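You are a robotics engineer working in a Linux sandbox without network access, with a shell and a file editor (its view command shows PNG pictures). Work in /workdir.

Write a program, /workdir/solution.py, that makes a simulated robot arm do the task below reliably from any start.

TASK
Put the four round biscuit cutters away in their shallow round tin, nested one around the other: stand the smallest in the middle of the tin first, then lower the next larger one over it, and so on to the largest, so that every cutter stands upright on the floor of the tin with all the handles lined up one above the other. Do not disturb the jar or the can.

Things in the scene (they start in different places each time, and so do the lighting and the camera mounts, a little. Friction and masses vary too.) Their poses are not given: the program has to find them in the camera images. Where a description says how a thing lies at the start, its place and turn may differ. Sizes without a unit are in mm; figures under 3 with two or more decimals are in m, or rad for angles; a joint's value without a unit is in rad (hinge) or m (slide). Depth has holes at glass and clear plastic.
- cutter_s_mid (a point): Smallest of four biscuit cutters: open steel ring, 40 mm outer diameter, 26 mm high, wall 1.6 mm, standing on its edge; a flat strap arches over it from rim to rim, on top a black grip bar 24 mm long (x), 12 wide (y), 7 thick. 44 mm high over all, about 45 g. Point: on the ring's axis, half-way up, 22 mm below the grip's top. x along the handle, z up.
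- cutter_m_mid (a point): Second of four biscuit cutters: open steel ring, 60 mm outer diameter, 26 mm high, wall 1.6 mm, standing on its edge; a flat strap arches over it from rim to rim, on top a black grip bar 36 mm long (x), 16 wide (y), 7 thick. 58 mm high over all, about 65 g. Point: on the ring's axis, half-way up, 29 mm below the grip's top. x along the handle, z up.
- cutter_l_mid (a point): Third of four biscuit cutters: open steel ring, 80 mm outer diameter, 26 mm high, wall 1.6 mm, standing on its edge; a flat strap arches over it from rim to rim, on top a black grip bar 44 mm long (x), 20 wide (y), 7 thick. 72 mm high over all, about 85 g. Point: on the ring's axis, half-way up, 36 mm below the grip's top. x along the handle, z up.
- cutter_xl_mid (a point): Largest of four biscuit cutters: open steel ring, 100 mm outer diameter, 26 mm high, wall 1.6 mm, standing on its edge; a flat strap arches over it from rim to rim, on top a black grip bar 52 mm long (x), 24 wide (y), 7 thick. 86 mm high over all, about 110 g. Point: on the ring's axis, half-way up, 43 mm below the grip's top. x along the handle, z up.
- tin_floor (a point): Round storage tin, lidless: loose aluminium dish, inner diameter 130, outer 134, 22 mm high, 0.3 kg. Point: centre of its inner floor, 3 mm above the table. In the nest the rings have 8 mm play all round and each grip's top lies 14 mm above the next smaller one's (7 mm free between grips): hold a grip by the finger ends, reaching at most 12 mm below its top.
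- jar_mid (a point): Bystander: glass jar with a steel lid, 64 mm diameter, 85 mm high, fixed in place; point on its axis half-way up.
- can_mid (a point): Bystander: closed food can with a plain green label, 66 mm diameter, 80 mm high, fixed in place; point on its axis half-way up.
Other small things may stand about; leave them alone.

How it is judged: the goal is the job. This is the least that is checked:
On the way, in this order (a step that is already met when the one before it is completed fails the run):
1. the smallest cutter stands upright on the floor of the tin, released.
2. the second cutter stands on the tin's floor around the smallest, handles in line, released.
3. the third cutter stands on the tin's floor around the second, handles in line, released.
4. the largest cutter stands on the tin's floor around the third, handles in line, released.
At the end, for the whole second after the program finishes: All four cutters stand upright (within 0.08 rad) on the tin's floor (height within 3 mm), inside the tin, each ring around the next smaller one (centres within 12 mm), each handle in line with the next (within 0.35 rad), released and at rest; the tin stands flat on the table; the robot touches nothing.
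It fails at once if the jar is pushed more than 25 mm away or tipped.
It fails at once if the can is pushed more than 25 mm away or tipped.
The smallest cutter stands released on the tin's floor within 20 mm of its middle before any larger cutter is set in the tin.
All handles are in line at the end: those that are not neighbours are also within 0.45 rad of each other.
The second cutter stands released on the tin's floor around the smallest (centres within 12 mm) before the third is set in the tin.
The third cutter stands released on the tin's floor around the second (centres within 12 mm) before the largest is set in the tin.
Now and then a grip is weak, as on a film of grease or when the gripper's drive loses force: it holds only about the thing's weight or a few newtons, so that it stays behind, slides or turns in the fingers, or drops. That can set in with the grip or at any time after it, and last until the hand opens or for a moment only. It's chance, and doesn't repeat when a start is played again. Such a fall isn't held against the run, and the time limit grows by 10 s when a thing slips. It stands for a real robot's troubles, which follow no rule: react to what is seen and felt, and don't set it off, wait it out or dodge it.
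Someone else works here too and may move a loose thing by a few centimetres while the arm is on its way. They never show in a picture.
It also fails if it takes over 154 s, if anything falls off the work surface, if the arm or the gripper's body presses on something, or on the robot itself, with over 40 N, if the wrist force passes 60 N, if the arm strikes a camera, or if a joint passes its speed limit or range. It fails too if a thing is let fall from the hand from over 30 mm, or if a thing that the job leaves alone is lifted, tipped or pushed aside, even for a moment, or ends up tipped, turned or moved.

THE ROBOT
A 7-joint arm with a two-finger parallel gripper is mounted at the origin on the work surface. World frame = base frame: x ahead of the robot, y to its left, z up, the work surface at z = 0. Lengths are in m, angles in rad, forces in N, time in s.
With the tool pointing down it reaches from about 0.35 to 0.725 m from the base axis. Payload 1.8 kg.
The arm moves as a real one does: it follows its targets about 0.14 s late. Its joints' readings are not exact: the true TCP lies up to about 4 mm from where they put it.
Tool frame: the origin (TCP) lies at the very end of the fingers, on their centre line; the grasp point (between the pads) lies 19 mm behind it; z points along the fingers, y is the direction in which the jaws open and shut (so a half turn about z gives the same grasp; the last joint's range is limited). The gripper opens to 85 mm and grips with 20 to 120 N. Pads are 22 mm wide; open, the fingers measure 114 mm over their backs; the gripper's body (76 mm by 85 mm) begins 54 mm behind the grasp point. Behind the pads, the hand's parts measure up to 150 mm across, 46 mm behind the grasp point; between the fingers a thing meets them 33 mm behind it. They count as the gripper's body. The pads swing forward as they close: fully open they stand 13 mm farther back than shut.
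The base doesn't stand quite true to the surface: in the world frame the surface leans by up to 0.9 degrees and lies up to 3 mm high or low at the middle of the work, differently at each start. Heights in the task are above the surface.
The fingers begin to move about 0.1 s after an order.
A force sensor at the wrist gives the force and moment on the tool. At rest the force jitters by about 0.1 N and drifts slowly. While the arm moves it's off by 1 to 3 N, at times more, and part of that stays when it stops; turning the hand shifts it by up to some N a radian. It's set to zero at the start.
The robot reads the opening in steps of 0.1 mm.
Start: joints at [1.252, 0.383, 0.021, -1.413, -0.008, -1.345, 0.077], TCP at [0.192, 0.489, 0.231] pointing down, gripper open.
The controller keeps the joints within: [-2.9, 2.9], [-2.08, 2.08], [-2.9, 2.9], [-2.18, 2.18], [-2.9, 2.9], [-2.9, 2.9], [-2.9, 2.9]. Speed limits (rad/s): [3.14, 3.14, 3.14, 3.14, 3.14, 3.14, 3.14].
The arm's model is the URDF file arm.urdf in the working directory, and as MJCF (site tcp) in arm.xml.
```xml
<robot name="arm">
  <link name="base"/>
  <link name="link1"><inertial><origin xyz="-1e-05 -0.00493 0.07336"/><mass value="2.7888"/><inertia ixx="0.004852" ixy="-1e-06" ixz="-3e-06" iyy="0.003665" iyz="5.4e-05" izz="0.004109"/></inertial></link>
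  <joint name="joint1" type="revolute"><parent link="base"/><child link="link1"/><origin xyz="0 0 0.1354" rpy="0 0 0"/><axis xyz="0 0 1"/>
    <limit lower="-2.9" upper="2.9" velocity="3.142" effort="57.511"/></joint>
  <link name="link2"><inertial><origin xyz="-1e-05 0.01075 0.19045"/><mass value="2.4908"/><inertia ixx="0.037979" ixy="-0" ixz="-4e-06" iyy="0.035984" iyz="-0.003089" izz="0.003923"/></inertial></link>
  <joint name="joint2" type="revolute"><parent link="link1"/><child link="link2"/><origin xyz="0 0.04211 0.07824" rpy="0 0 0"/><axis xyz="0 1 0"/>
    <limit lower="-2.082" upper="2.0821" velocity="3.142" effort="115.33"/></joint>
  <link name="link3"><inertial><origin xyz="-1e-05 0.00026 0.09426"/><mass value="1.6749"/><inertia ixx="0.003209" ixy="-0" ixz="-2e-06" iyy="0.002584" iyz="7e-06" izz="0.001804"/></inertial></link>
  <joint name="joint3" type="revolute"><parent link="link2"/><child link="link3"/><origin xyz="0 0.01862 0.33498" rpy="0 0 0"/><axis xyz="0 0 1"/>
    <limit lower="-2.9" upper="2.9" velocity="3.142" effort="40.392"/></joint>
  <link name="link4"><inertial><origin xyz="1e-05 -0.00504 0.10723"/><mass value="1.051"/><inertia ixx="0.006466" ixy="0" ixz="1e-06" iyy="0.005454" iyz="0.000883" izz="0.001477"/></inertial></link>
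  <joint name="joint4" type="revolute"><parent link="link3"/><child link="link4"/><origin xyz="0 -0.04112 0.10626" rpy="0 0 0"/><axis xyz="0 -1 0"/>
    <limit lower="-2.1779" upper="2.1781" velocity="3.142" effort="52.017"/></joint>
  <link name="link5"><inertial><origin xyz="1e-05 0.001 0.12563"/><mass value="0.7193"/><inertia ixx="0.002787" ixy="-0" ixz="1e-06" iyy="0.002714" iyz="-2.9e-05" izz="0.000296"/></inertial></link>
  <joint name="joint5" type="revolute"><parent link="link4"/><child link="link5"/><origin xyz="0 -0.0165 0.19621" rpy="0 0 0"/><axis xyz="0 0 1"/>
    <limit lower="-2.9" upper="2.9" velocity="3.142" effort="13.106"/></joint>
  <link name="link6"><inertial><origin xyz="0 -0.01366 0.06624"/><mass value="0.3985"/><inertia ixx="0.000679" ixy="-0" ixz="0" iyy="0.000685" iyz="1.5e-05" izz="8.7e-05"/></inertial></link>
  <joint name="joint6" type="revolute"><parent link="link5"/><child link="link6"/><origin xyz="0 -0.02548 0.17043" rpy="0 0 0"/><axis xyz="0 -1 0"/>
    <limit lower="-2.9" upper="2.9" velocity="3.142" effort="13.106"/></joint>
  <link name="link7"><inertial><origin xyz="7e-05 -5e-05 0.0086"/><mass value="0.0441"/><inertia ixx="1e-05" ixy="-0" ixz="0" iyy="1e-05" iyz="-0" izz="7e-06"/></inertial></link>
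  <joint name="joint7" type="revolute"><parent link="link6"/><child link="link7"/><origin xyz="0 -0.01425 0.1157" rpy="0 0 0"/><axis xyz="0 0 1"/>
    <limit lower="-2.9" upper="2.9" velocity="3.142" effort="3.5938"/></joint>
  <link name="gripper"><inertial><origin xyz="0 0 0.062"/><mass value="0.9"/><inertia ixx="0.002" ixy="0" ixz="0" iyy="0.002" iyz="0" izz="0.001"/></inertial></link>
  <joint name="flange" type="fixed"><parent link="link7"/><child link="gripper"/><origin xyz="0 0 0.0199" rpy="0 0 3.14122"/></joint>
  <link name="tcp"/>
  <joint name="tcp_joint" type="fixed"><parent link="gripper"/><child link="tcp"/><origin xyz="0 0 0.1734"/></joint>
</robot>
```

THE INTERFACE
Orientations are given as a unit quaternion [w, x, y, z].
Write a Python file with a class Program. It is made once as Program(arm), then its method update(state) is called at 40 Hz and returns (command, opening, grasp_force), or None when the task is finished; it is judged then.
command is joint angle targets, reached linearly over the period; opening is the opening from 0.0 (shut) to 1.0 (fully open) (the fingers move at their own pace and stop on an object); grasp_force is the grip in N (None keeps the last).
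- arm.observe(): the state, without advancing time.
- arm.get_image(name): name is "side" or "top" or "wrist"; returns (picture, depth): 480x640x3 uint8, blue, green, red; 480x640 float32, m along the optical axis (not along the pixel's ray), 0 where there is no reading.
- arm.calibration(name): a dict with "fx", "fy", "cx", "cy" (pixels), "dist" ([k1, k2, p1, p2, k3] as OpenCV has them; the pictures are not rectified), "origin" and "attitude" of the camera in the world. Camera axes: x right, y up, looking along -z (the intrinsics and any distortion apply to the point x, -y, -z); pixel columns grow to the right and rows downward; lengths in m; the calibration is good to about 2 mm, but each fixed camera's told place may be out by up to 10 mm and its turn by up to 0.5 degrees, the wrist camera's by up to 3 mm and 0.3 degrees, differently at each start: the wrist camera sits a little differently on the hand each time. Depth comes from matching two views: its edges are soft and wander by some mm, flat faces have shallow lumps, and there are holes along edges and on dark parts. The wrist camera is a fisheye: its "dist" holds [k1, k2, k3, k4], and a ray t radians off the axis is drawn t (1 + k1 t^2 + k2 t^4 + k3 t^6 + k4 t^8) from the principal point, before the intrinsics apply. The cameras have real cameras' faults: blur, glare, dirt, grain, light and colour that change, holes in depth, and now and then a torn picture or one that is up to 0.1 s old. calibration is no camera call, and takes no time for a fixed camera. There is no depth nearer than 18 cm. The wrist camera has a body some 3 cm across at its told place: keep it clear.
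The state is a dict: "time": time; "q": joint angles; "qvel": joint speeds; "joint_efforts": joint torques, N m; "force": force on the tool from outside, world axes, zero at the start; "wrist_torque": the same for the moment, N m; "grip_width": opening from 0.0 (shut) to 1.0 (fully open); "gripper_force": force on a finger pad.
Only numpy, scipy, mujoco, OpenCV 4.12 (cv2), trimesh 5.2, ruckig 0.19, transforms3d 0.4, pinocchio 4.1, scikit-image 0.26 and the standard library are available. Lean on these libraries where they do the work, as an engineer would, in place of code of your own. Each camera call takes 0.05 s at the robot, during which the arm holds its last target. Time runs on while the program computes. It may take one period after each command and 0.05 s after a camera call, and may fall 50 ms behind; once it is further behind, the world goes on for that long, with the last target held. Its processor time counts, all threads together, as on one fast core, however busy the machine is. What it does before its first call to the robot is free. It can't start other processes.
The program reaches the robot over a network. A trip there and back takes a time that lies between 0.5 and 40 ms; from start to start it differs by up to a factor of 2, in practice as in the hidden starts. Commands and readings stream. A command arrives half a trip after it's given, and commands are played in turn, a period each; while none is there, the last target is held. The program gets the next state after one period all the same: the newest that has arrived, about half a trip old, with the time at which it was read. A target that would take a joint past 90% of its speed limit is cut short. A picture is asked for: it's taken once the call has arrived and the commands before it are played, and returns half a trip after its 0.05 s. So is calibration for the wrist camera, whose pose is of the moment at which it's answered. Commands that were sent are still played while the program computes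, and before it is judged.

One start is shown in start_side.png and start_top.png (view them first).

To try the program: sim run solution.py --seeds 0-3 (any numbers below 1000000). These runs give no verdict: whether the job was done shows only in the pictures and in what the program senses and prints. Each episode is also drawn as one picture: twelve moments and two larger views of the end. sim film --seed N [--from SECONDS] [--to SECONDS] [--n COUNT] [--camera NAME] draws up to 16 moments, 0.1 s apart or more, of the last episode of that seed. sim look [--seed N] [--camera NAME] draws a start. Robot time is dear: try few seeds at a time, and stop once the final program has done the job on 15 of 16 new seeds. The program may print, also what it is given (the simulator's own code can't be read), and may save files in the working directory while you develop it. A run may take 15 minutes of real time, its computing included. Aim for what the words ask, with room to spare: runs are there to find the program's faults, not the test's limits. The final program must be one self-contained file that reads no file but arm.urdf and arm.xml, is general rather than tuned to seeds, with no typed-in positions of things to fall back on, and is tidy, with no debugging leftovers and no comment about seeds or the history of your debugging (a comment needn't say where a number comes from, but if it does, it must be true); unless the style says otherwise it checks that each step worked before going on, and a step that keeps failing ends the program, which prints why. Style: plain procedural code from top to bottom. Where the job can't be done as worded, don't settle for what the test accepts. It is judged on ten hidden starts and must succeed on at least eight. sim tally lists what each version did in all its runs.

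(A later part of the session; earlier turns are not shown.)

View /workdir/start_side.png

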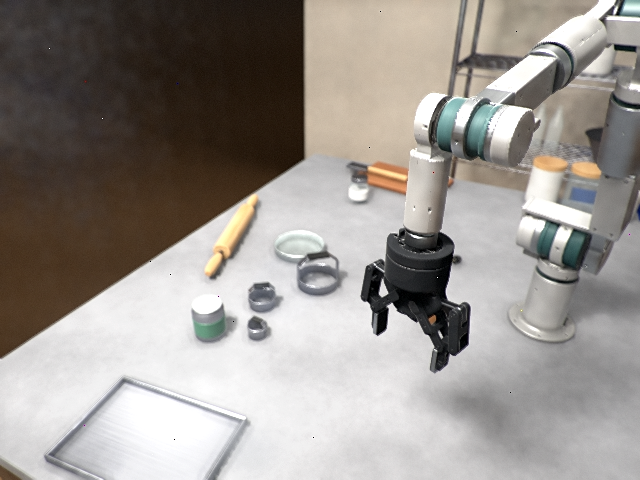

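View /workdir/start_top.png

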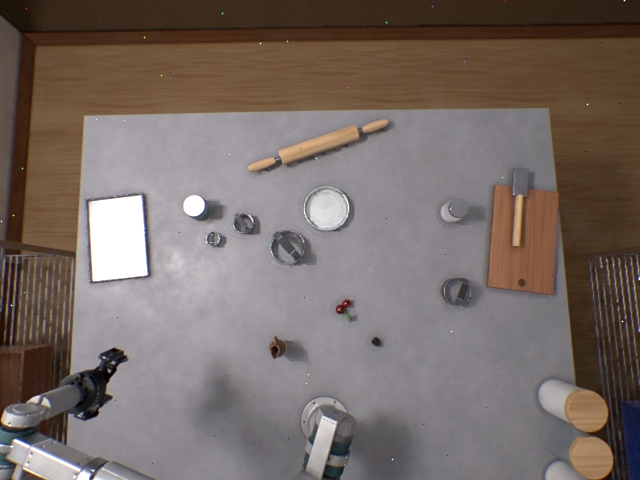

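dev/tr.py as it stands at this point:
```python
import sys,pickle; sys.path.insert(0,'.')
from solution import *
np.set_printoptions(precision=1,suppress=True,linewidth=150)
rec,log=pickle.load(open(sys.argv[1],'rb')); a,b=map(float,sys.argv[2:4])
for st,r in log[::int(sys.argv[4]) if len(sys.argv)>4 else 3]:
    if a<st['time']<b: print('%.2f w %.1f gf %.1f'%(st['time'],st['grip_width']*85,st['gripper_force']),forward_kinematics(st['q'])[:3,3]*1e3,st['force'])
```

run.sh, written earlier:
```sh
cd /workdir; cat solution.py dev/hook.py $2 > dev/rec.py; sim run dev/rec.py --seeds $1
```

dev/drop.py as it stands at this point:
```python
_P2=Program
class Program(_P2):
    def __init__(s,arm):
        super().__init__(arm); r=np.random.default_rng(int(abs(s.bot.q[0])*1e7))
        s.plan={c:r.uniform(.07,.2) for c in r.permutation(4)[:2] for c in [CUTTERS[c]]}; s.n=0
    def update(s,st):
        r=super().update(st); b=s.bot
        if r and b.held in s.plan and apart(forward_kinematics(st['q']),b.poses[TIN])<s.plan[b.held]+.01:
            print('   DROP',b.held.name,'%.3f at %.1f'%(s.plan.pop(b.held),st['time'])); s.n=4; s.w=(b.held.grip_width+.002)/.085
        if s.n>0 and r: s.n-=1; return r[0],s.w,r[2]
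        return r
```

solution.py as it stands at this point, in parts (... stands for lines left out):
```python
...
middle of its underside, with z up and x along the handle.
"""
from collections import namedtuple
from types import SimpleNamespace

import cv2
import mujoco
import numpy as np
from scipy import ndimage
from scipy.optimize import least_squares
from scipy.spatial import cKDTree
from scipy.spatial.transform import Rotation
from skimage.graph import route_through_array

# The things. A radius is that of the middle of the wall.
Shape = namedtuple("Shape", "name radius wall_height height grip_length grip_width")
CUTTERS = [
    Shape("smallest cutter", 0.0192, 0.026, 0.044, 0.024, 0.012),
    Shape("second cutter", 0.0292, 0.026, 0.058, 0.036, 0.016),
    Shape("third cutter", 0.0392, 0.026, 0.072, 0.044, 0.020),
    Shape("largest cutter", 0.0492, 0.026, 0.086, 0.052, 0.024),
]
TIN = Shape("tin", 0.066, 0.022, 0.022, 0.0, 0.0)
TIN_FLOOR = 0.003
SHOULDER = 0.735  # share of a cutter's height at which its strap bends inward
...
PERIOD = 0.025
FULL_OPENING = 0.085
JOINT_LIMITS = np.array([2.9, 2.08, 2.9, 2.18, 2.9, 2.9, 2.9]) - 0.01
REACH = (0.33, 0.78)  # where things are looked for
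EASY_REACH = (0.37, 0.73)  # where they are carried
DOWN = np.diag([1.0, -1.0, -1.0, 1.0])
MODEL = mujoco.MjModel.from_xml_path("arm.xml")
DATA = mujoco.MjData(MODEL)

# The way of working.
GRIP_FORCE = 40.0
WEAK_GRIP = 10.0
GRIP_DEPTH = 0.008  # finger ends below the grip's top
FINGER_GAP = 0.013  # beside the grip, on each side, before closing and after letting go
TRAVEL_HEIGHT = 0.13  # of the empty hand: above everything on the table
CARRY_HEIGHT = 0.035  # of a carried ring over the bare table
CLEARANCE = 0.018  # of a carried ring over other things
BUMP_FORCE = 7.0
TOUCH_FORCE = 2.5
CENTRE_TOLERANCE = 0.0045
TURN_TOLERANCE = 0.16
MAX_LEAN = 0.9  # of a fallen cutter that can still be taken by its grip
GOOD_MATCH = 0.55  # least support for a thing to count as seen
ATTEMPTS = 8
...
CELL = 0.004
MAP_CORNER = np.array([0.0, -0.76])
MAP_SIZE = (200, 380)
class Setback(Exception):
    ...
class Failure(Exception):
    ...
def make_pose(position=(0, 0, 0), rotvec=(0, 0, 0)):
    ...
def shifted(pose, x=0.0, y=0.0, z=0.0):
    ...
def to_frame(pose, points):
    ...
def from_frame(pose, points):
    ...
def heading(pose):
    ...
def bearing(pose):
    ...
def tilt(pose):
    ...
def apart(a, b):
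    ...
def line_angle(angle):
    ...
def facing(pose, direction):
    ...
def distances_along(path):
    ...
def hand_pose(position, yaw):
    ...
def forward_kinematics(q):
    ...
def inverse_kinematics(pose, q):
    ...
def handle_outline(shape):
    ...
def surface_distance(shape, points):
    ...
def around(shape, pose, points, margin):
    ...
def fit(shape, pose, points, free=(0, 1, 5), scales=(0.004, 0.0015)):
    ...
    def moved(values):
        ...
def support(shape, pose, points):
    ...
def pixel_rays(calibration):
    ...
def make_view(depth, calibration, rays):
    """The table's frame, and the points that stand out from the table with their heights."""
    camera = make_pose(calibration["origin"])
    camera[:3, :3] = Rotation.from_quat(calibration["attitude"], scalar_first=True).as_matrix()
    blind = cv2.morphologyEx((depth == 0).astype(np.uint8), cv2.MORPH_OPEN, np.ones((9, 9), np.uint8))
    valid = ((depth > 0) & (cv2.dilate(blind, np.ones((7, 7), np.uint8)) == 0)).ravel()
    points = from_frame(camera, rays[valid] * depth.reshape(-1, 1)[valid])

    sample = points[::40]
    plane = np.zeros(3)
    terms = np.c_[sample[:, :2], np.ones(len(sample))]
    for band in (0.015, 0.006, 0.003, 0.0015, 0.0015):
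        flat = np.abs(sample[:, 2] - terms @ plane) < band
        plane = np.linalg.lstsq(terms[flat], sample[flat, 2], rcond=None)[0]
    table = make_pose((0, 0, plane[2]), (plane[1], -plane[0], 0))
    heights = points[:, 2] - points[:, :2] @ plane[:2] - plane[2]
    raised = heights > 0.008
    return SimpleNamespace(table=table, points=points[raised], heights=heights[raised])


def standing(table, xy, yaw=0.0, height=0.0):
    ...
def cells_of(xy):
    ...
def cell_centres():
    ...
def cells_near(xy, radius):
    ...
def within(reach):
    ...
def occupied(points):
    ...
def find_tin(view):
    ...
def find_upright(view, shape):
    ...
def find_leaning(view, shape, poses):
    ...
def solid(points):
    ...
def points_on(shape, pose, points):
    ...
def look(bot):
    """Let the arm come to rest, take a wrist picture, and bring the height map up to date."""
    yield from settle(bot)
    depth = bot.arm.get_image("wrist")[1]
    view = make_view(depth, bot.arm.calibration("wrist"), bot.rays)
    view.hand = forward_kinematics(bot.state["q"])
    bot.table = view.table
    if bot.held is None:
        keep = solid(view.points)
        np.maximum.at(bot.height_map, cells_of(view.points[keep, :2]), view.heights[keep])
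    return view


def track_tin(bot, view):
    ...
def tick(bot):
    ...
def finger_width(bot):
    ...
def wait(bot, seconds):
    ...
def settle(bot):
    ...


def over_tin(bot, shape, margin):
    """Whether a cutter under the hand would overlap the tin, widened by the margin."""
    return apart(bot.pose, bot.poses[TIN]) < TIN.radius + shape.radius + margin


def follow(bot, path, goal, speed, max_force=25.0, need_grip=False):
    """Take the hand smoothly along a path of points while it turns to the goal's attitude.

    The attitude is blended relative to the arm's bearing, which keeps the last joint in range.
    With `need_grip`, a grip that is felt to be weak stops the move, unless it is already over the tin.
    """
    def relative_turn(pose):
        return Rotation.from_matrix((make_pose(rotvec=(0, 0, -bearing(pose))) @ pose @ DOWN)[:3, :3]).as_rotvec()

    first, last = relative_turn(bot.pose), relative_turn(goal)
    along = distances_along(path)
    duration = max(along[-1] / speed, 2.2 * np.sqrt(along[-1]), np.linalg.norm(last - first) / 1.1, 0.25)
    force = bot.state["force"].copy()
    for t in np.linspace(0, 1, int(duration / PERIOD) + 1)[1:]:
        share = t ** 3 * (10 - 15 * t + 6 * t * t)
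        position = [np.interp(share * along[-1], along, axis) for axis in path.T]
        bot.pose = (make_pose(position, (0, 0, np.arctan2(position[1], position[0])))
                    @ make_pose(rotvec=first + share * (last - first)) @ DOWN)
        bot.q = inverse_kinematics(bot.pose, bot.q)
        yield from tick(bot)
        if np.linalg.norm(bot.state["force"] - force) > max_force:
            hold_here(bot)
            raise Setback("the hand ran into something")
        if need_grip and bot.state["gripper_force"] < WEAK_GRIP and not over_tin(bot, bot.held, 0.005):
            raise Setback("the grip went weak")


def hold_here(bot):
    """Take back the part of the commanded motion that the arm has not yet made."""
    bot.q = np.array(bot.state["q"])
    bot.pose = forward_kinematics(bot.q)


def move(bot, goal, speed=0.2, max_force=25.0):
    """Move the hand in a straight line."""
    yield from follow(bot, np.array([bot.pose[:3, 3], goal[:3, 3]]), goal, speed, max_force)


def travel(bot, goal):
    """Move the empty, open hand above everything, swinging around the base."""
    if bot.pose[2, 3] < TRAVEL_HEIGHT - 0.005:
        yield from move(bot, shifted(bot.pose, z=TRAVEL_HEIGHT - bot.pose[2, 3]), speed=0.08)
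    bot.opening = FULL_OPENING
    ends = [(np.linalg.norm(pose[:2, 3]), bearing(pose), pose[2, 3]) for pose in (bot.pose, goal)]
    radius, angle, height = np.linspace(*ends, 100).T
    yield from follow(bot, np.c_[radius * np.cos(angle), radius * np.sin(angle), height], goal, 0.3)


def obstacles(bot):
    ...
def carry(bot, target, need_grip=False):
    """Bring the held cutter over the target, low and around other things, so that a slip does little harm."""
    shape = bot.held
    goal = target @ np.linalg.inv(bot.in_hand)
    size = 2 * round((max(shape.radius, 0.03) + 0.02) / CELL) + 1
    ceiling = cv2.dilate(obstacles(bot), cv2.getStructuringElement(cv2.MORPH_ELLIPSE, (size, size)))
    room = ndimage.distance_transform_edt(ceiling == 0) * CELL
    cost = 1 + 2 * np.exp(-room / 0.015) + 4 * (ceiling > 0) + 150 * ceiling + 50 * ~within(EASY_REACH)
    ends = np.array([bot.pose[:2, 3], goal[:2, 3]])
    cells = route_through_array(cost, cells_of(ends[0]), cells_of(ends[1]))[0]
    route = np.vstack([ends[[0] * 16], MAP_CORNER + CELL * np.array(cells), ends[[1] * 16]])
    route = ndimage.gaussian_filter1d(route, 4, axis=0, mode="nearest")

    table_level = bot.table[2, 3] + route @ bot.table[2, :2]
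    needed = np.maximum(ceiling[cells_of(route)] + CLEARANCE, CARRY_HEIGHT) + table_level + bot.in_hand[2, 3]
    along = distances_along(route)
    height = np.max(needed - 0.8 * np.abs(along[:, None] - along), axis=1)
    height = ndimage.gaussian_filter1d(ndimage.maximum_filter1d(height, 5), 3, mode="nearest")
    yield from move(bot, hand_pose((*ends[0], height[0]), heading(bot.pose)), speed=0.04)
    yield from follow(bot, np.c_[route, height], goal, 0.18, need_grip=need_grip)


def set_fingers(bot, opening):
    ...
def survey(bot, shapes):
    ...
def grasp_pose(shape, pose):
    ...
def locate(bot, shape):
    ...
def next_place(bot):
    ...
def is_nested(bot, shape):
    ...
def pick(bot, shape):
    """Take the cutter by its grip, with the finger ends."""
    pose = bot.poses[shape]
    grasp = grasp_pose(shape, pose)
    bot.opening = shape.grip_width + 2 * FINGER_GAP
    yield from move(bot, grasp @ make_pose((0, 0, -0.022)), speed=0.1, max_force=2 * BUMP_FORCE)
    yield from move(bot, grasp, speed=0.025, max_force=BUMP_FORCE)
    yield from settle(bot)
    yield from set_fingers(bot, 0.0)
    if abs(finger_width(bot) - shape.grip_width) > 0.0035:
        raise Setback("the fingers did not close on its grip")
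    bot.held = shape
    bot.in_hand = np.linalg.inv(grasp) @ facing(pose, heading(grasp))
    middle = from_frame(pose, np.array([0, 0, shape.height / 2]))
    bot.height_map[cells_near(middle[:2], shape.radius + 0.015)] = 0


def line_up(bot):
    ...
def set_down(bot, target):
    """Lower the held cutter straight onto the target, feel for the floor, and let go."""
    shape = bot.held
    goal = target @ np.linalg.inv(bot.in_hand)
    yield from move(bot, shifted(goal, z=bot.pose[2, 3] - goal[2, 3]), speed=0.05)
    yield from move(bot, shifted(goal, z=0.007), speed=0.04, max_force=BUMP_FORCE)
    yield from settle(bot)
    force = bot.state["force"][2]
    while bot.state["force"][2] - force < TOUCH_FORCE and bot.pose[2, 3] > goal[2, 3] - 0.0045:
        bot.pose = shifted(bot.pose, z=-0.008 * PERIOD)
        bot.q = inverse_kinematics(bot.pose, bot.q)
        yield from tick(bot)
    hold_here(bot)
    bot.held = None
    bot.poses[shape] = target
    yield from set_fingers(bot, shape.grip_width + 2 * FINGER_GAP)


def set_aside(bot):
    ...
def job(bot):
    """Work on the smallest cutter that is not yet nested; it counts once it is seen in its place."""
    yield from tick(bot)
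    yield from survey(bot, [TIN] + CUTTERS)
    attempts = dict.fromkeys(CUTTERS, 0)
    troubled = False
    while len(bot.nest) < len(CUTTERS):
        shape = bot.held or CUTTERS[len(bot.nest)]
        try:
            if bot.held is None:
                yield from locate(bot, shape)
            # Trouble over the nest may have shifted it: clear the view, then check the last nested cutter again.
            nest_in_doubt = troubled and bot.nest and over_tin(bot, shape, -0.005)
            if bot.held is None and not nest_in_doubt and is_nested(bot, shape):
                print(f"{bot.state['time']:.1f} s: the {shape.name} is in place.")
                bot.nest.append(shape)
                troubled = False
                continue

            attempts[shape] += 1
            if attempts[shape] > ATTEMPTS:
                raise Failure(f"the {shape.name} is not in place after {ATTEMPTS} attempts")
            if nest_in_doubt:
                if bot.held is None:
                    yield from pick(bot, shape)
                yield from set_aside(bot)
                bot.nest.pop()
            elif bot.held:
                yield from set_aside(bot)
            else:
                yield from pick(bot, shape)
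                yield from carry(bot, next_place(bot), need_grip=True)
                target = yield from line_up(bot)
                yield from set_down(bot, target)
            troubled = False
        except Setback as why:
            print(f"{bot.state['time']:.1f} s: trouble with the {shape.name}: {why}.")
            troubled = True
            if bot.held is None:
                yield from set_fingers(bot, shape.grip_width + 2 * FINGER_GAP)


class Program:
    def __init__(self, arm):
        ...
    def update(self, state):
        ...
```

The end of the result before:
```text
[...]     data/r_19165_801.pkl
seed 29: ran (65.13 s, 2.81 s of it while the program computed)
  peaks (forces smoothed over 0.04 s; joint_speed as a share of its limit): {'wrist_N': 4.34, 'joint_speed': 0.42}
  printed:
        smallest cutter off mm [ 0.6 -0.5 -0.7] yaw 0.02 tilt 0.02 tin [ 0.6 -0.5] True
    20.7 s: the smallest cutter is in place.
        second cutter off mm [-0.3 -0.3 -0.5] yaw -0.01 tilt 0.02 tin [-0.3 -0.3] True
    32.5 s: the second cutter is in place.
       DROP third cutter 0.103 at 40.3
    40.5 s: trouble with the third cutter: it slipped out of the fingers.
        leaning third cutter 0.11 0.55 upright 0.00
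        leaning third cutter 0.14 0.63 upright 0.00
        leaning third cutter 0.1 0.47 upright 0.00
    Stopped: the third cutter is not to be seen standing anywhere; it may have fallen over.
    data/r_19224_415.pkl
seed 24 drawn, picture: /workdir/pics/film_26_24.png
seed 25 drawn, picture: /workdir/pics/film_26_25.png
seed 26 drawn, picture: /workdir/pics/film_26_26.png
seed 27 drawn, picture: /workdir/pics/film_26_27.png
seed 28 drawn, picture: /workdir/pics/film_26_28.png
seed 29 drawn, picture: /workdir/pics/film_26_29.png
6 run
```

```bash
cd /workdir; cat > dev/show2.py <<'E'
import sys,pickle,cv2,numpy as np; sys.path.insert(0,'.')
import solution as S
rows=[]
for a in sys.argv[1:]:
    f,t=a.split(':'); rec,log=pickle.load(open(f,'rb'))
    i=[k for k,r in enumerate(rec) if r[2]['time']>float(t)][0]; print(f,i)
    c,(im,D),st,held,poses=rec[i]; D=D/1e4; im=cv2.resize(im,(640,480)); rays=S.pixel_rays(c)
    R=S.Rotation.from_quat(c['attitude'],scalar_first=True).as_matrix()
    H=((rays*D.reshape(-1,1))@R.T+c['origin'])[:,2].reshape(480,640)
    C=cv2.applyColorMap(np.clip((H+.01)/.11*255,0,255).astype('u1'),cv2.COLORMAP_TURBO);C[D==0]=0
    im=cv2.convertScaleAbs(im,alpha=130/np.median(im))
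    rows.append(np.vstack([im[40:420,120:520],C[40:420,120:520]]))
cv2.imwrite('dev/a.png',np.hstack(rows))
E
python dev/show2.py data/r_19089_850.pkl:29.3 data/r_19087_93.pkl:25.9 data/r_19079_894.pkl:19.7 data/r_19165_801.pkl:15.3 data/r_19224_415.pkl:40.5; sim film --seed 28 --from 14.9 --to 16.4 --n 16 --camera wrist
```

View /workdir/dev/a.png

```text
data/r_19089_850.pkl 9
data/r_19087_93.pkl 8
data/r_19079_894.pkl 6
data/r_19165_801.pkl 5
data/r_19224_415.pkl 11
picture: /workdir/pics/part_1_28.png
```

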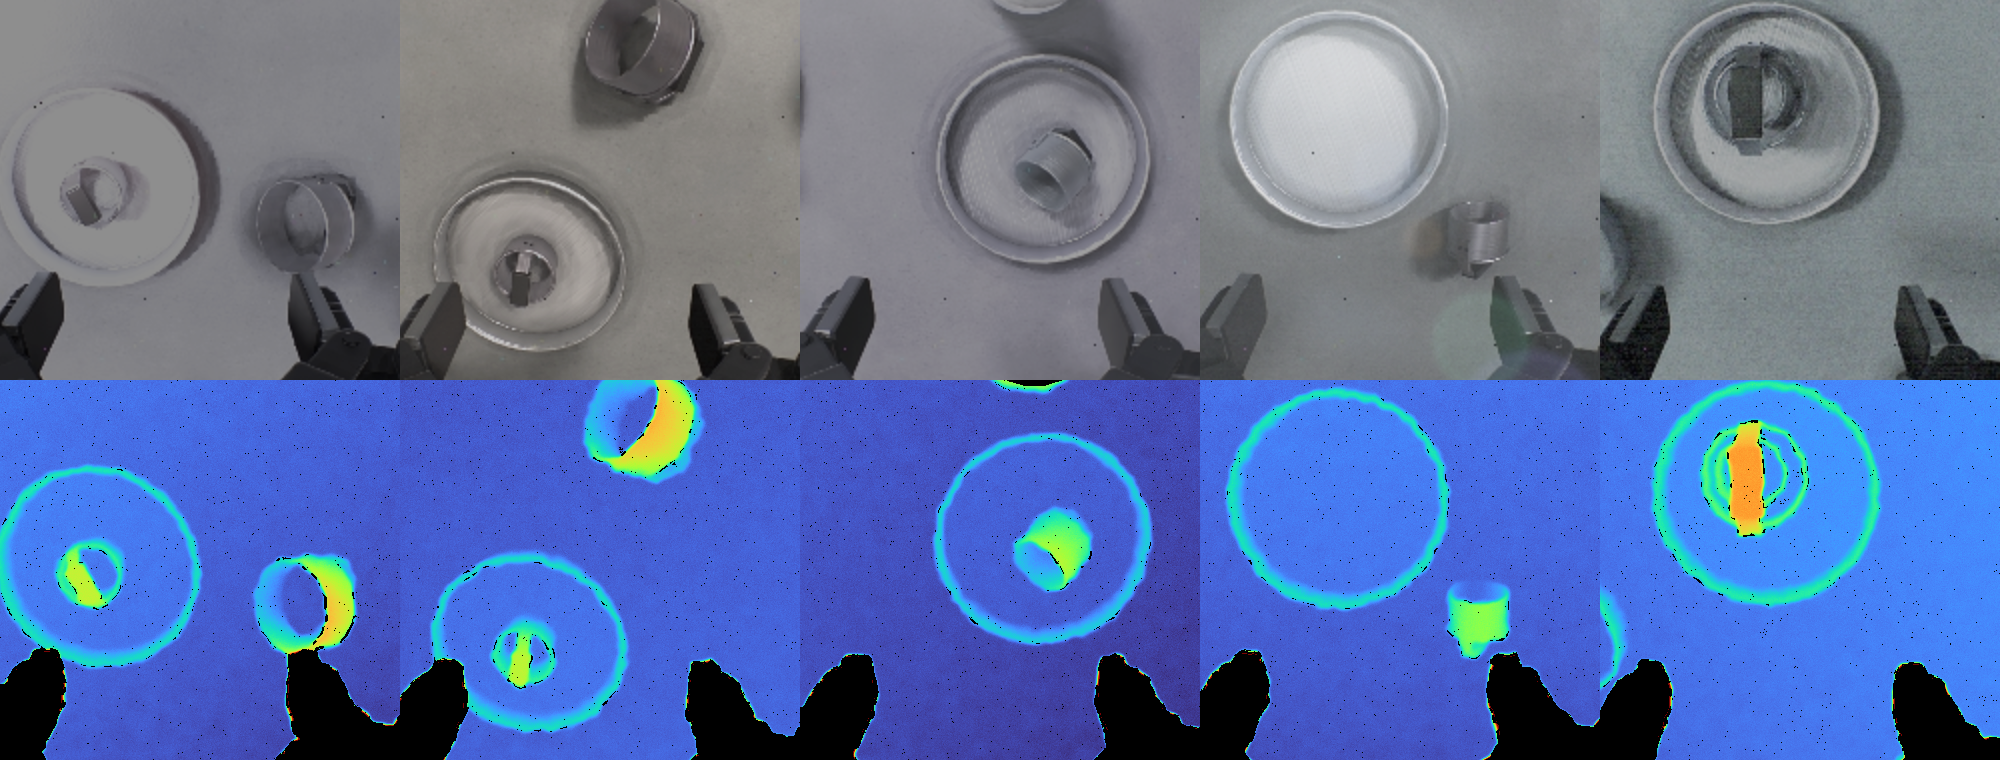

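```bash
cd /workdir; cat > dev/drop2.py <<'E'
_P2=Program
class Program(_P2):
    """small ones: drop at speed over the table; large ones: set down on the rim"""
    def __init__(s,arm):
        super().__init__(arm); s.r=np.random.default_rng(int(abs(s.bot.q[0])*1e7)); s.plan=set(CUTTERS); s.n=0; s.last=None; s.v=0
    def update(s,st):
        r=super().update(st); b=s.bot
        v=0 if s.last is None else apart(b.pose,s.last)/.025; s.last=b.pose
        if r and b.held in s.plan and v>.15 and v<s.v and apart(b.pose,b.poses[TIN])>.2:
            s.plan.remove(b.held); print('   DROP',b.held.name,'v %.2f under %.3f at %.1f'%(v,b.pose[2,3]-b.held.height+.008,st['time'])); s.n=4; s.w=(b.held.grip_width+.002)/.085
        s.v=v
        if s.n>0 and r: s.n-=1; return r[0],s.w,r[2]
        return r
E
sed 's/need_grip=True/need_grip=False/' solution.py > dev/tmp.py; cat dev/tmp.py dev/hook.py dev/drop2.py > dev/rec.py; sim run dev/rec.py --seeds 30-33 | grep -v "off mm.*True"
```

```text
seed 30: ran (63.97 s, 1.53 s of it while the program computed)
  peaks (forces smoothed over 0.04 s; joint_speed as a share of its limit): {'wrist_N': 4.06, 'joint_speed': 0.57}
  printed:
    22.5 s: the smallest cutter is in place.
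    34.6 s: the second cutter is in place.
    47.9 s: the third cutter is in place.
    62.5 s: the largest cutter is in place.
    data/r_19411_761.pkl
seed 31: ran (43.24 s, 4.07 s of it while the program computed)
  peaks (forces smoothed over 0.04 s; joint_speed as a share of its limit): {'wrist_N': 2.75, 'joint_speed': 0.29}; upsets: ['cutter_s was moved 18 mm at 10.5 s']
  printed:
       DROP smallest cutter v 0.34 under 0.040 at 18.0
    18.2 s: trouble with the smallest cutter: it slipped out of the fingers.
        leaning smallest cutter 0.0 False upright 0.00
        leaning smallest cutter 0.0 False upright 0.00
        leaning smallest cutter 0.0 False upright 0.00
    Stopped: the smallest cutter is not to be seen standing anywhere; it may have fallen over.
    data/r_19382_629.pkl
seed 32: ran (58.03 s, 1.39 s of it while the program computed)
  peaks (forces smoothed over 0.04 s; joint_speed as a share of its limit): {'wrist_N': 3.49, 'joint_speed': 0.35}
  printed:
    20.6 s: the smallest cutter is in place.
    32.1 s: the second cutter is in place.
    44.5 s: the third cutter is in place.
    56.6 s: the largest cutter is in place.
    data/r_19397_926.pkl
seed 33: ran (65.97 s, 1.33 s of it while the program computed)
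  peaks (forces smoothed over 0.04 s; joint_speed as a share of its limit): {'wrist_N': 4.23, 'joint_speed': 0.42}; upsets: ['cutter_s was moved 18 mm at 9.7 s']
  printed:
    22.8 s: the smallest cutter is in place.
    35.3 s: the second cutter is in place.
    47.3 s: the third cutter is in place.
    52.0 s: trouble with the largest cutter: it slipped out of the fingers.
    64.4 s: the largest cutter is in place.
    data/r_19436_394.pkl
seed 30 drawn, picture: /workdir/pics/film_30_30.png
seed 31 drawn, picture: /workdir/pics/film_30_31.png
seed 32 drawn, picture: /workdir/pics/film_30_32.png
seed 33 drawn, picture: /workdir/pics/film_30_33.png
4 run
```

```bash
cd /workdir; sim film --seed 31 --from 17.9 --to 19.4 --n 16 --camera wrist; python dev/show2.py data/r_19382_629.pkl:18.2 data/r_19382_629.pkl:21.5; cp $(ls -t pics/part_*31.png | head -1) dev/b.png
```

View /workdir/dev/b.png

View /workdir/dev/a.png

```text
picture: /workdir/pics/part_2_31.png
data/r_19382_629.pkl 6
data/r_19382_629.pkl 7
```

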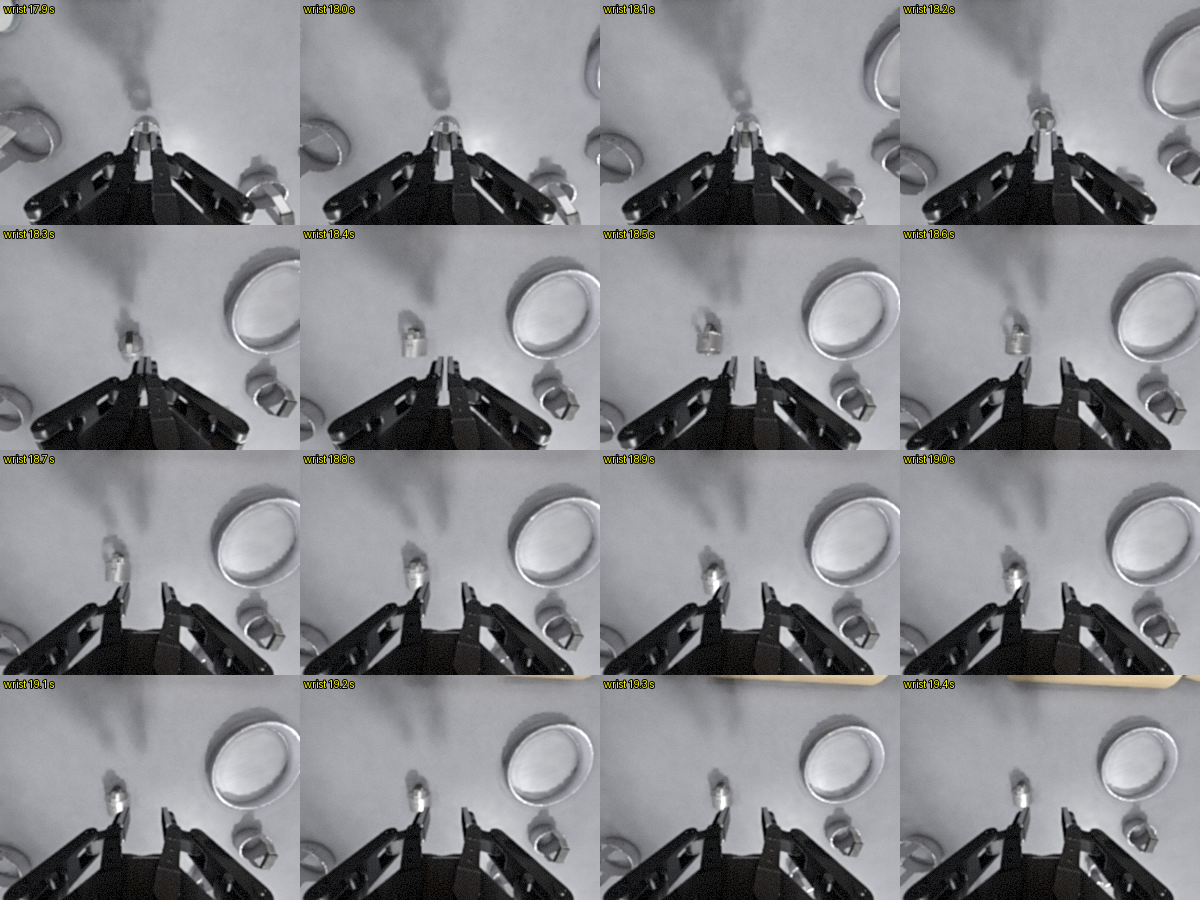

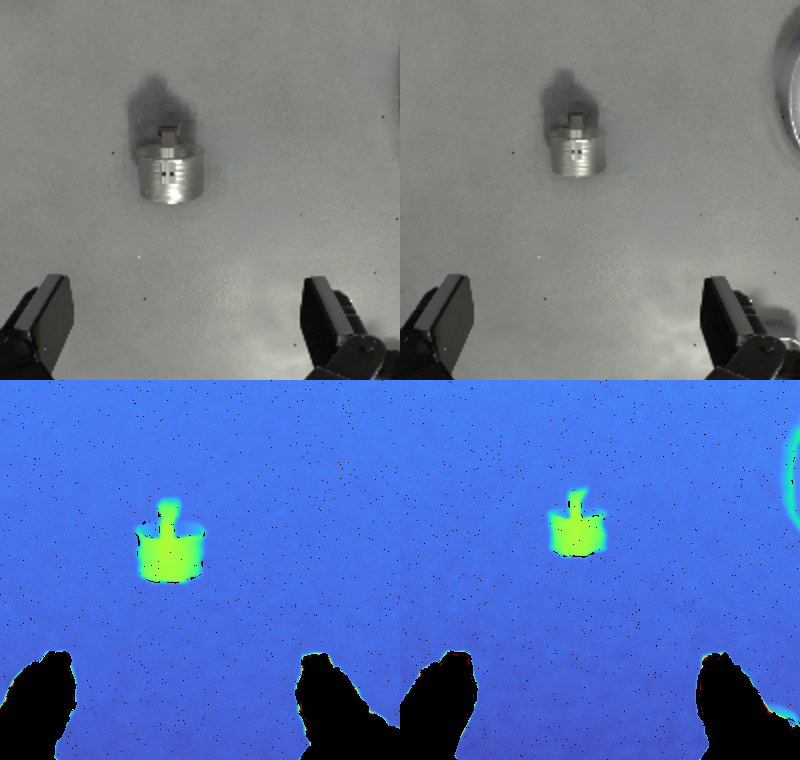

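```bash
cd /workdir; python - <<'E'
s=open('solution.py').read()
def rep(a,b):
    global s
    assert s.count(a)==1,a
    s=s.replace(a,b)
rep("import numpy as np\n","import numpy as np\nimport ruckig\n")
rep('''def follow(bot,''','''def progress(length, angle, speed):
    """The share of a move that is done after each period, with limited speed, acceleration and jerk."""
    limits = np.minimum(np.array([speed, 0.9, 4.0]) / max(length, 1e-4), np.array([1.8, 4.0, 20.0]) / max(angle, 1e-3))
    order, trajectory = ruckig.InputParameter(1), ruckig.Trajectory(1)
    order.current_position, order.target_position = [0.0], [1.0]
    order.max_velocity, order.max_acceleration, order.max_jerk = limits[:, None].tolist()
    ruckig.Ruckig(1).calculate(order, trajectory)
    times = np.linspace(0, trajectory.duration, int(trajectory.duration / PERIOD) + 2)[1:]
    return [trajectory.at_time(time)[0][0] for time in times]


def follow(bot,''')
rep('''    duration = max(along[-1] / speed, 2.2 * np.sqrt(along[-1]), np.linalg.norm(last - first) / 1.1, 0.25)
''','')
rep('''    for t in np.linspace(0, 1, int(duration / PERIOD) + 1)[1:]:
        share = t ** 3 * (10 - 15 * t + 6 * t * t)
''','''    for share in progress(along[-1], np.linalg.norm(last - first), speed):
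''')
rep("def move(bot, goal, speed=0.2, max_force=25.0):","def move(bot, goal, speed, max_force=25.0):")
rep("bot.pose[2, 3]), speed=0.08)","bot.pose[2, 3]), speed=0.12)")
rep("goal, 0.3)","goal, 0.5)")
rep("heading(bot.pose)), speed=0.04)","heading(bot.pose)), speed=0.06)")
rep("    yield from follow(bot, np.c_[route, height], goal, 0.18, need_grip=need_grip)","    speed = 0.32 * np.sqrt(9.81 * shape.radius)  # a narrower ring tips more easily if it lands on the move\n    yield from follow(bot, np.c_[route, height], goal, speed, need_grip=need_grip)")
rep("speed=0.1, max_force=2 * BUMP_FORCE","speed=0.14, max_force=2 * BUMP_FORCE")
rep("speed=0.025, max_force","speed=0.035, max_force")
rep("speed=0.04, max_force","speed=0.05, max_force")
rep("CARRY_HEIGHT = 0.035","CARRY_HEIGHT = 0.025")
open('solution.py','w').write(s)
h=open('dev/drop2.py').read()
h=h.replace("v>.15 and v<s.v and apart(b.pose,b.poses[TIN])>.2","v>.3*(9.81*b.held.radius)**.5 and s.r.random()<.15 and apart(b.pose,b.poses[TIN])>.12+b.held.radius")
open('dev/drop2.py','w').write(h)
E
sed 's/need_grip=True/need_grip=False/' solution.py > dev/tmp.py; cat dev/tmp.py dev/hook.py dev/drop2.py > dev/rec.py; sim run dev/rec.py --seeds 2,3,31,11 | grep -v "off mm.*True"
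```

```text
seed 2: ran (100.27 s, 1.71 s of it while the program computed)
  peaks (forces smoothed over 0.04 s; joint_speed as a share of its limit): {'wrist_N': 4.45, 'joint_speed': 0.29}; upsets: ['cutter_s was moved 19 mm at 10.2 s']
  printed:
       DROP smallest cutter v 0.14 under 0.026 at 16.4
    16.7 s: trouble with the smallest cutter: it slipped out of the fingers.
    32.0 s: the smallest cutter is in place.
       DROP second cutter v 0.16 under 0.023 at 37.3
    37.6 s: trouble with the second cutter: it slipped out of the fingers.
    52.3 s: the second cutter is in place.
       DROP third cutter v 0.20 under 0.027 at 59.1
    59.4 s: trouble with the third cutter: it slipped out of the fingers.
    76.3 s: the third cutter is in place.
       DROP largest cutter v 0.21 under 0.027 at 82.3
    82.6 s: trouble with the largest cutter: it slipped out of the fingers.
    98.7 s: the largest cutter is in place.
    data/r_19711_746.pkl
seed 3: ran (43.3 s, 4.0 s of it while the program computed)
  peaks (forces smoothed over 0.04 s; joint_speed as a share of its limit): {'wrist_N': 2.79, 'joint_speed': 0.31}; upsets: ['cutter_s was moved 25 mm at 10.9 s']
  printed:
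       DROP smallest cutter v 0.13 under 0.054 at 17.7
    18.0 s: trouble with the smallest cutter: it slipped out of the fingers.
        leaning smallest cutter 0.23 0.68 upright 0.00
        leaning smallest cutter 0.0 False upright 0.00
        leaning smallest cutter 0.25 0.43 upright 0.00
    Stopped: the smallest cutter is not to be seen standing anywhere; it may have fallen over.
    data/r_19606_751.pkl
seed 31: ran (90.52 s, 1.11 s of it while the program computed)
  peaks (forces smoothed over 0.04 s; joint_speed as a share of its limit): {'wrist_N': 3.74, 'joint_speed': 0.46}; upsets: ['cutter_s was moved 18 mm at 10.0 s']
  printed:
       DROP smallest cutter v 0.14 under 0.035 at 17.1
    17.4 s: trouble with the smallest cutter: it slipped out of the fingers.
    32.9 s: the smallest cutter is in place.
    45.9 s: the second cutter is in place.
       DROP third cutter v 0.20 under 0.027 at 51.2
    51.5 s: trouble with the third cutter: it slipped out of the fingers.
    65.5 s: the third cutter is in place.
       DROP largest cutter v 0.22 under 0.029 at 71.7
    72.0 s: trouble with the largest cutter: it slipped out of the fingers.
    89.0 s: the largest cutter is in place.
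    data/r_19685_629.pkl
seed 11: ran (98.21 s, 1.34 s of it while the program computed)
  peaks (forces smoothed over 0.04 s; joint_speed as a share of its limit): {'wrist_N': 4.65, 'joint_speed': 0.37}
  printed:
       DROP smallest cutter v 0.14 under 0.023 at 14.5
    14.8 s: trouble with the smallest cutter: it slipped out of the fingers.
    29.8 s: the smallest cutter is in place.
       DROP second cutter v 0.17 under 0.022 at 36.2
    36.4 s: trouble with the second cutter: it slipped out of the fingers.
    52.5 s: the second cutter is in place.
       DROP third cutter v 0.20 under 0.023 at 58.9
    59.2 s: trouble with the third cutter: it slipped out of the fingers.
    75.5 s: the third cutter is in place.
       DROP largest cutter v 0.22 under 0.025 at 81.8
    82.1 s: trouble with the largest cutter: it slipped out of the fingers.
    96.8 s: the largest cutter is in place.
    data/r_19703_759.pkl
seed 2 drawn, picture: /workdir/pics/film_34_2.png
seed 3 drawn, picture: /workdir/pics/film_34_3.png
seed 11 drawn, picture: /workdir/pics/film_34_11.png
seed 31 drawn, picture: /workdir/pics/film_34_31.png
4 run
```

```bash
cd /workdir; python dev/tr.py data/r_19606_751.pkl 15.5 18.4 6; cat > dev/t5.py <<'E'
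import sys,pickle,glob; sys.path.insert(0,'.')
from solution import *
ims=[]
for f in sys.argv[1:]:
    rec,log=pickle.load(open(f,'rb')); rays=pixel_rays(rec[0][0]); M=np.zeros(MAP_SIZE,'f4')
    for i,(c,(im,D),st,held,poses) in enumerate(rec[:6]):
        if held: continue
        v=make_view(D/1e4,c,rays); k=solid(v.points); np.maximum.at(M,cells_of(v.points[k,:2]),np.minimum(v.heights[k],.1))
    C=cv2.applyColorMap((M*2550).astype('u1'),cv2.COLORMAP_TURBO)
    for st,r in log:
        if st['gripper_force']>1: C[cells_of(forward_kinematics(st['q'])[:2,3])]=255
    ims.append(cv2.resize(C[::-1,::-1],None,fx=3,fy=3,interpolation=0))
cv2.imwrite('dev/a.png',np.vstack(ims))
E
python dev/t5.py data/r_19606_751.pkl data/r_19711_746.pkl
```

View /workdir/dev/a.png

```text
15.62 w 37.9 gf 0.0 [358.2 304.5  34.9] [-0.1 -0.1 -0.2]
15.78 w 37.9 gf 0.0 [358.3 304.6  34.7] [ 0.  -0.1 -0.3]
15.93 w 34.4 gf 0.0 [358.3 304.6  34.7] [ 0.1 -0.2 -0.2]
16.07 w 12.4 gf 0.0 [358.2 304.7  34.7] [-0.1  0.2 -0.4]
16.23 w 10.3 gf 41.5 [358.4 304.6  34.9] [-0.5 -0.3  1.9]
16.38 w 10.3 gf 41.6 [358.4 304.6  34.9] [-0.4 -0.2  2.3]
16.52 w 10.3 gf 41.2 [355.6 302.1  35.4] [-0.5 -0.7 -2.1]
16.68 w 10.3 gf 41.2 [356.1 302.7  44.3] [-0.7 -0.5 -1. ]
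16.82 w 10.3 gf 41.2 [357.5 304.6  54.6] [-0.2 -0.3 -1.7]
16.98 w 10.3 gf 41.2 [357.8 304.8  64.2] [-0.2  0.2 -0.9]
17.12 w 10.3 gf 41.2 [358.  304.7  73.4] [-0.1 -0.2 -1.1]
17.27 w 10.3 gf 41.2 [358.2 304.6  82.4] [-0.1 -0.8 -1.7]
17.43 w 10.3 gf 41.2 [358.4 304.7  89.3] [-0.9 -0.2 -0.7]
17.57 w 10.3 gf 41.2 [358.2 304.7  91. ] [-0.5 -0.1 -1.3]
17.73 w 10.3 gf 41.2 [359.9 307.8  93.4] [ 0.6 -0.9 -0.1]
17.88 w 13.3 gf 0.0 [363.6 323.4  91.2] [-0.9  0.1 -0.1]
18.02 w 3.3 gf 0.0 [372.6 340.7  83.1] [-0.7 -0.9  0. ]
18.18 w 7.2 gf 0.0 [379.7 350.1  74.9] [ 0.5 -0.6 -0.7]
18.32 w 29.3 gf 0.0 [382.4 350.1  73.9] [ 0.2 -0.   0.1]
```

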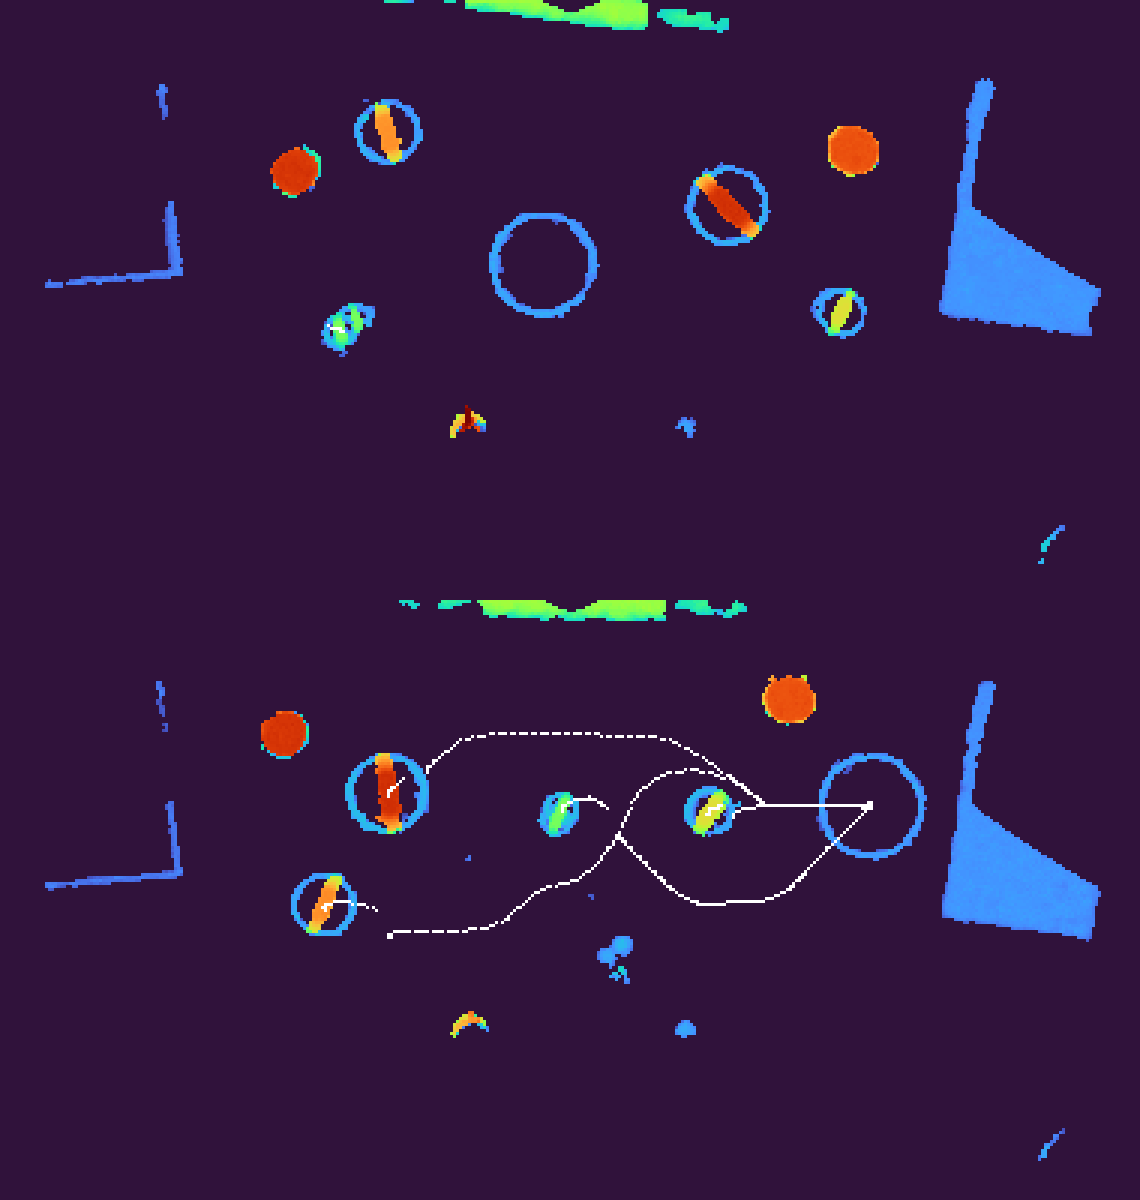

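```bash
cd /workdir; python - <<'E'
s=open('solution.py').read()
def rep(a,b):
    global s
    assert s.count(a)==1,a
    s=s.replace(a,b)
rep('''"""The table's frame, and the points that stand out from the table with their heights."""''','''"""The table's frame, the points on it, and those that stand out from it with their heights."""''')
rep("SimpleNamespace(table=table, points","SimpleNamespace(table=table, bare=points[np.abs(heights) < 0.001][::3],\n                           points")
rep("        keep = solid(view.points)\n","        keep = solid(view.points)\n        bot.height_map[cells_of(view.bare[:, :2])] = 0\n")
open('solution.py','w').write(s)
h=open('dev/drop.py').read()
h=h.replace("r.uniform(.07,.2) for c in r.permutation(4)[:2] for c in [CUTTERS[c]]","r.uniform(.05,.085) for c in [CUTTERS[r.integers(1,4)]]")
open('dev/drop.py','w').write(h)
E
bash dev/run.sh 40-45 dev/drop.py | grep -v "off mm.*True"
```

```text
seed 40: ran (97.07 s, 1.91 s of it while the program computed)
  peaks (forces smoothed over 0.04 s; joint_speed as a share of its limit): {'wrist_N': 3.81, 'joint_speed': 0.39}
  printed:
    22.5 s: the smallest cutter is in place.
    36.3 s: the second cutter is in place.
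    51.9 s: the third cutter is in place.
       DROP largest cutter 0.056 at 59.3
    59.5 s: trouble with the largest cutter: it slipped out of the fingers.
        third cutter off mm [ 0.3  5.6 -0.5] yaw -0.16 tilt 0.01 tin [0.3 5.6] False
    83.2 s: the third cutter is in place.
    95.4 s: the largest cutter is in place.
    data/r_19948_269.pkl
seed 41: ran (73.03 s, 5.5 s of it while the program computed)
  peaks (forces smoothed over 0.04 s; joint_speed as a share of its limit): {'wrist_N': 3.79, 'joint_speed': 0.46}; upsets: ['cutter_s was moved 15 mm at 8.7 s']
  printed:
    24.1 s: the smallest cutter is in place.
    37.9 s: the second cutter is in place.
       DROP third cutter 0.084 at 44.9
    45.2 s: trouble with the third cutter: it slipped out of the fingers.
        leaning third cutter 0.0 False upright 0.09
        leaning third cutter 0.0 False upright 0.13
        leaning third cutter 0.0 False upright 0.09
    Stopped: the third cutter is not to be seen standing anywhere; it may have fallen over.
    data/r_19911_991.pkl
seed 42: ran (87.73 s, 4.52 s of it while the program computed)
  peaks (forces smoothed over 0.04 s; joint_speed as a share of its limit): {'wrist_N': 4.22, 'joint_speed': 0.47}
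  printed:
    13.7 s: trouble with the smallest cutter: it slipped out of the fingers.
    28.1 s: the smallest cutter is in place.
    40.0 s: the second cutter is in place.
    55.5 s: the third cutter is in place.
       DROP largest cutter 0.084 at 61.7
    62.0 s: trouble with the largest cutter: it slipped out of the fingers.
        leaning largest cutter 0.52 0.14 upright 0.00
        leaning largest cutter 0.32 0.27 upright 0.00
        leaning largest cutter 0.51 0.13 upright 0.00
    Stopped: the largest cutter is not to be seen standing anywhere; it may have fallen over.
    data/r_19948_750.pkl
seed 43: ran (61.43 s, 6.43 s of it while the program computed)
  peaks (forces smoothed over 0.04 s; joint_speed as a share of its limit): {'wrist_N': 2.91, 'joint_speed': 0.27}
  printed:
    24.6 s: the smallest cutter is in place.
       DROP second cutter 0.084 at 32.8
    33.1 s: trouble with the second cutter: it slipped out of the fingers.
        leaning second cutter 0.41 0.61 upright 0.00
        leaning second cutter 0.3 0.6 upright 0.00
        leaning second cutter 0.32 0.63 upright 0.00
    Stopped: the second cutter is not to be seen standing anywhere; it may have fallen over.
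    data/r_19894_3.pkl
seed 44: ran (67.05 s, 4.07 s of it while the program computed)
  peaks (forces smoothed over 0.04 s; joint_speed as a share of its limit): {'wrist_N': 3.7, 'joint_speed': 0.26}
  printed:
    22.2 s: the smallest cutter is in place.
    35.2 s: the second cutter is in place.
       DROP third cutter 0.069 at 41.1
    41.4 s: trouble with the third cutter: it slipped out of the fingers.
        leaning third cutter 0.23 0.16 upright 0.07
        leaning third cutter 0.34 0.22 upright 0.10
        leaning third cutter 0.23 0.2 upright 0.03
    Stopped: the third cutter is not to be seen standing anywhere; it may have fallen over.
    data/r_20085_77.pkl
seed 45: ran (73.98 s, 4.38 s of it while the program computed)
  peaks (forces smoothed over 0.04 s; joint_speed as a share of its limit): {'wrist_N': 3.68, 'joint_speed': 0.55}
  printed:
    13.8 s: trouble with the smallest cutter: it slipped out of the fingers.
    30.2 s: the smallest cutter is in place.
    42.3 s: the second cutter is in place.
       DROP third cutter 0.061 at 49.1
    49.4 s: trouble with the third cutter: it slipped out of the fingers.
        leaning third cutter 0.36 0.15 upright 0.17
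        leaning third cutter 0.31 0.36 upright 0.19
        leaning third cutter 0.3 0.09 upright 0.20
    Stopped: the third cutter is not to be seen standing anywhere; it may have fallen over.
    data/r_20170_134.pkl
seed 40 drawn, picture: /workdir/pics/film_40_40.png
seed 41 drawn, picture: /workdir/pics/film_40_41.png
seed 42 drawn, picture: /workdir/pics/film_40_42.png
seed 43 drawn, picture: /workdir/pics/film_40_43.png
seed 44 drawn, picture: /workdir/pics/film_40_44.png
seed 45 drawn, picture: /workdir/pics/film_40_45.png
6 run
```

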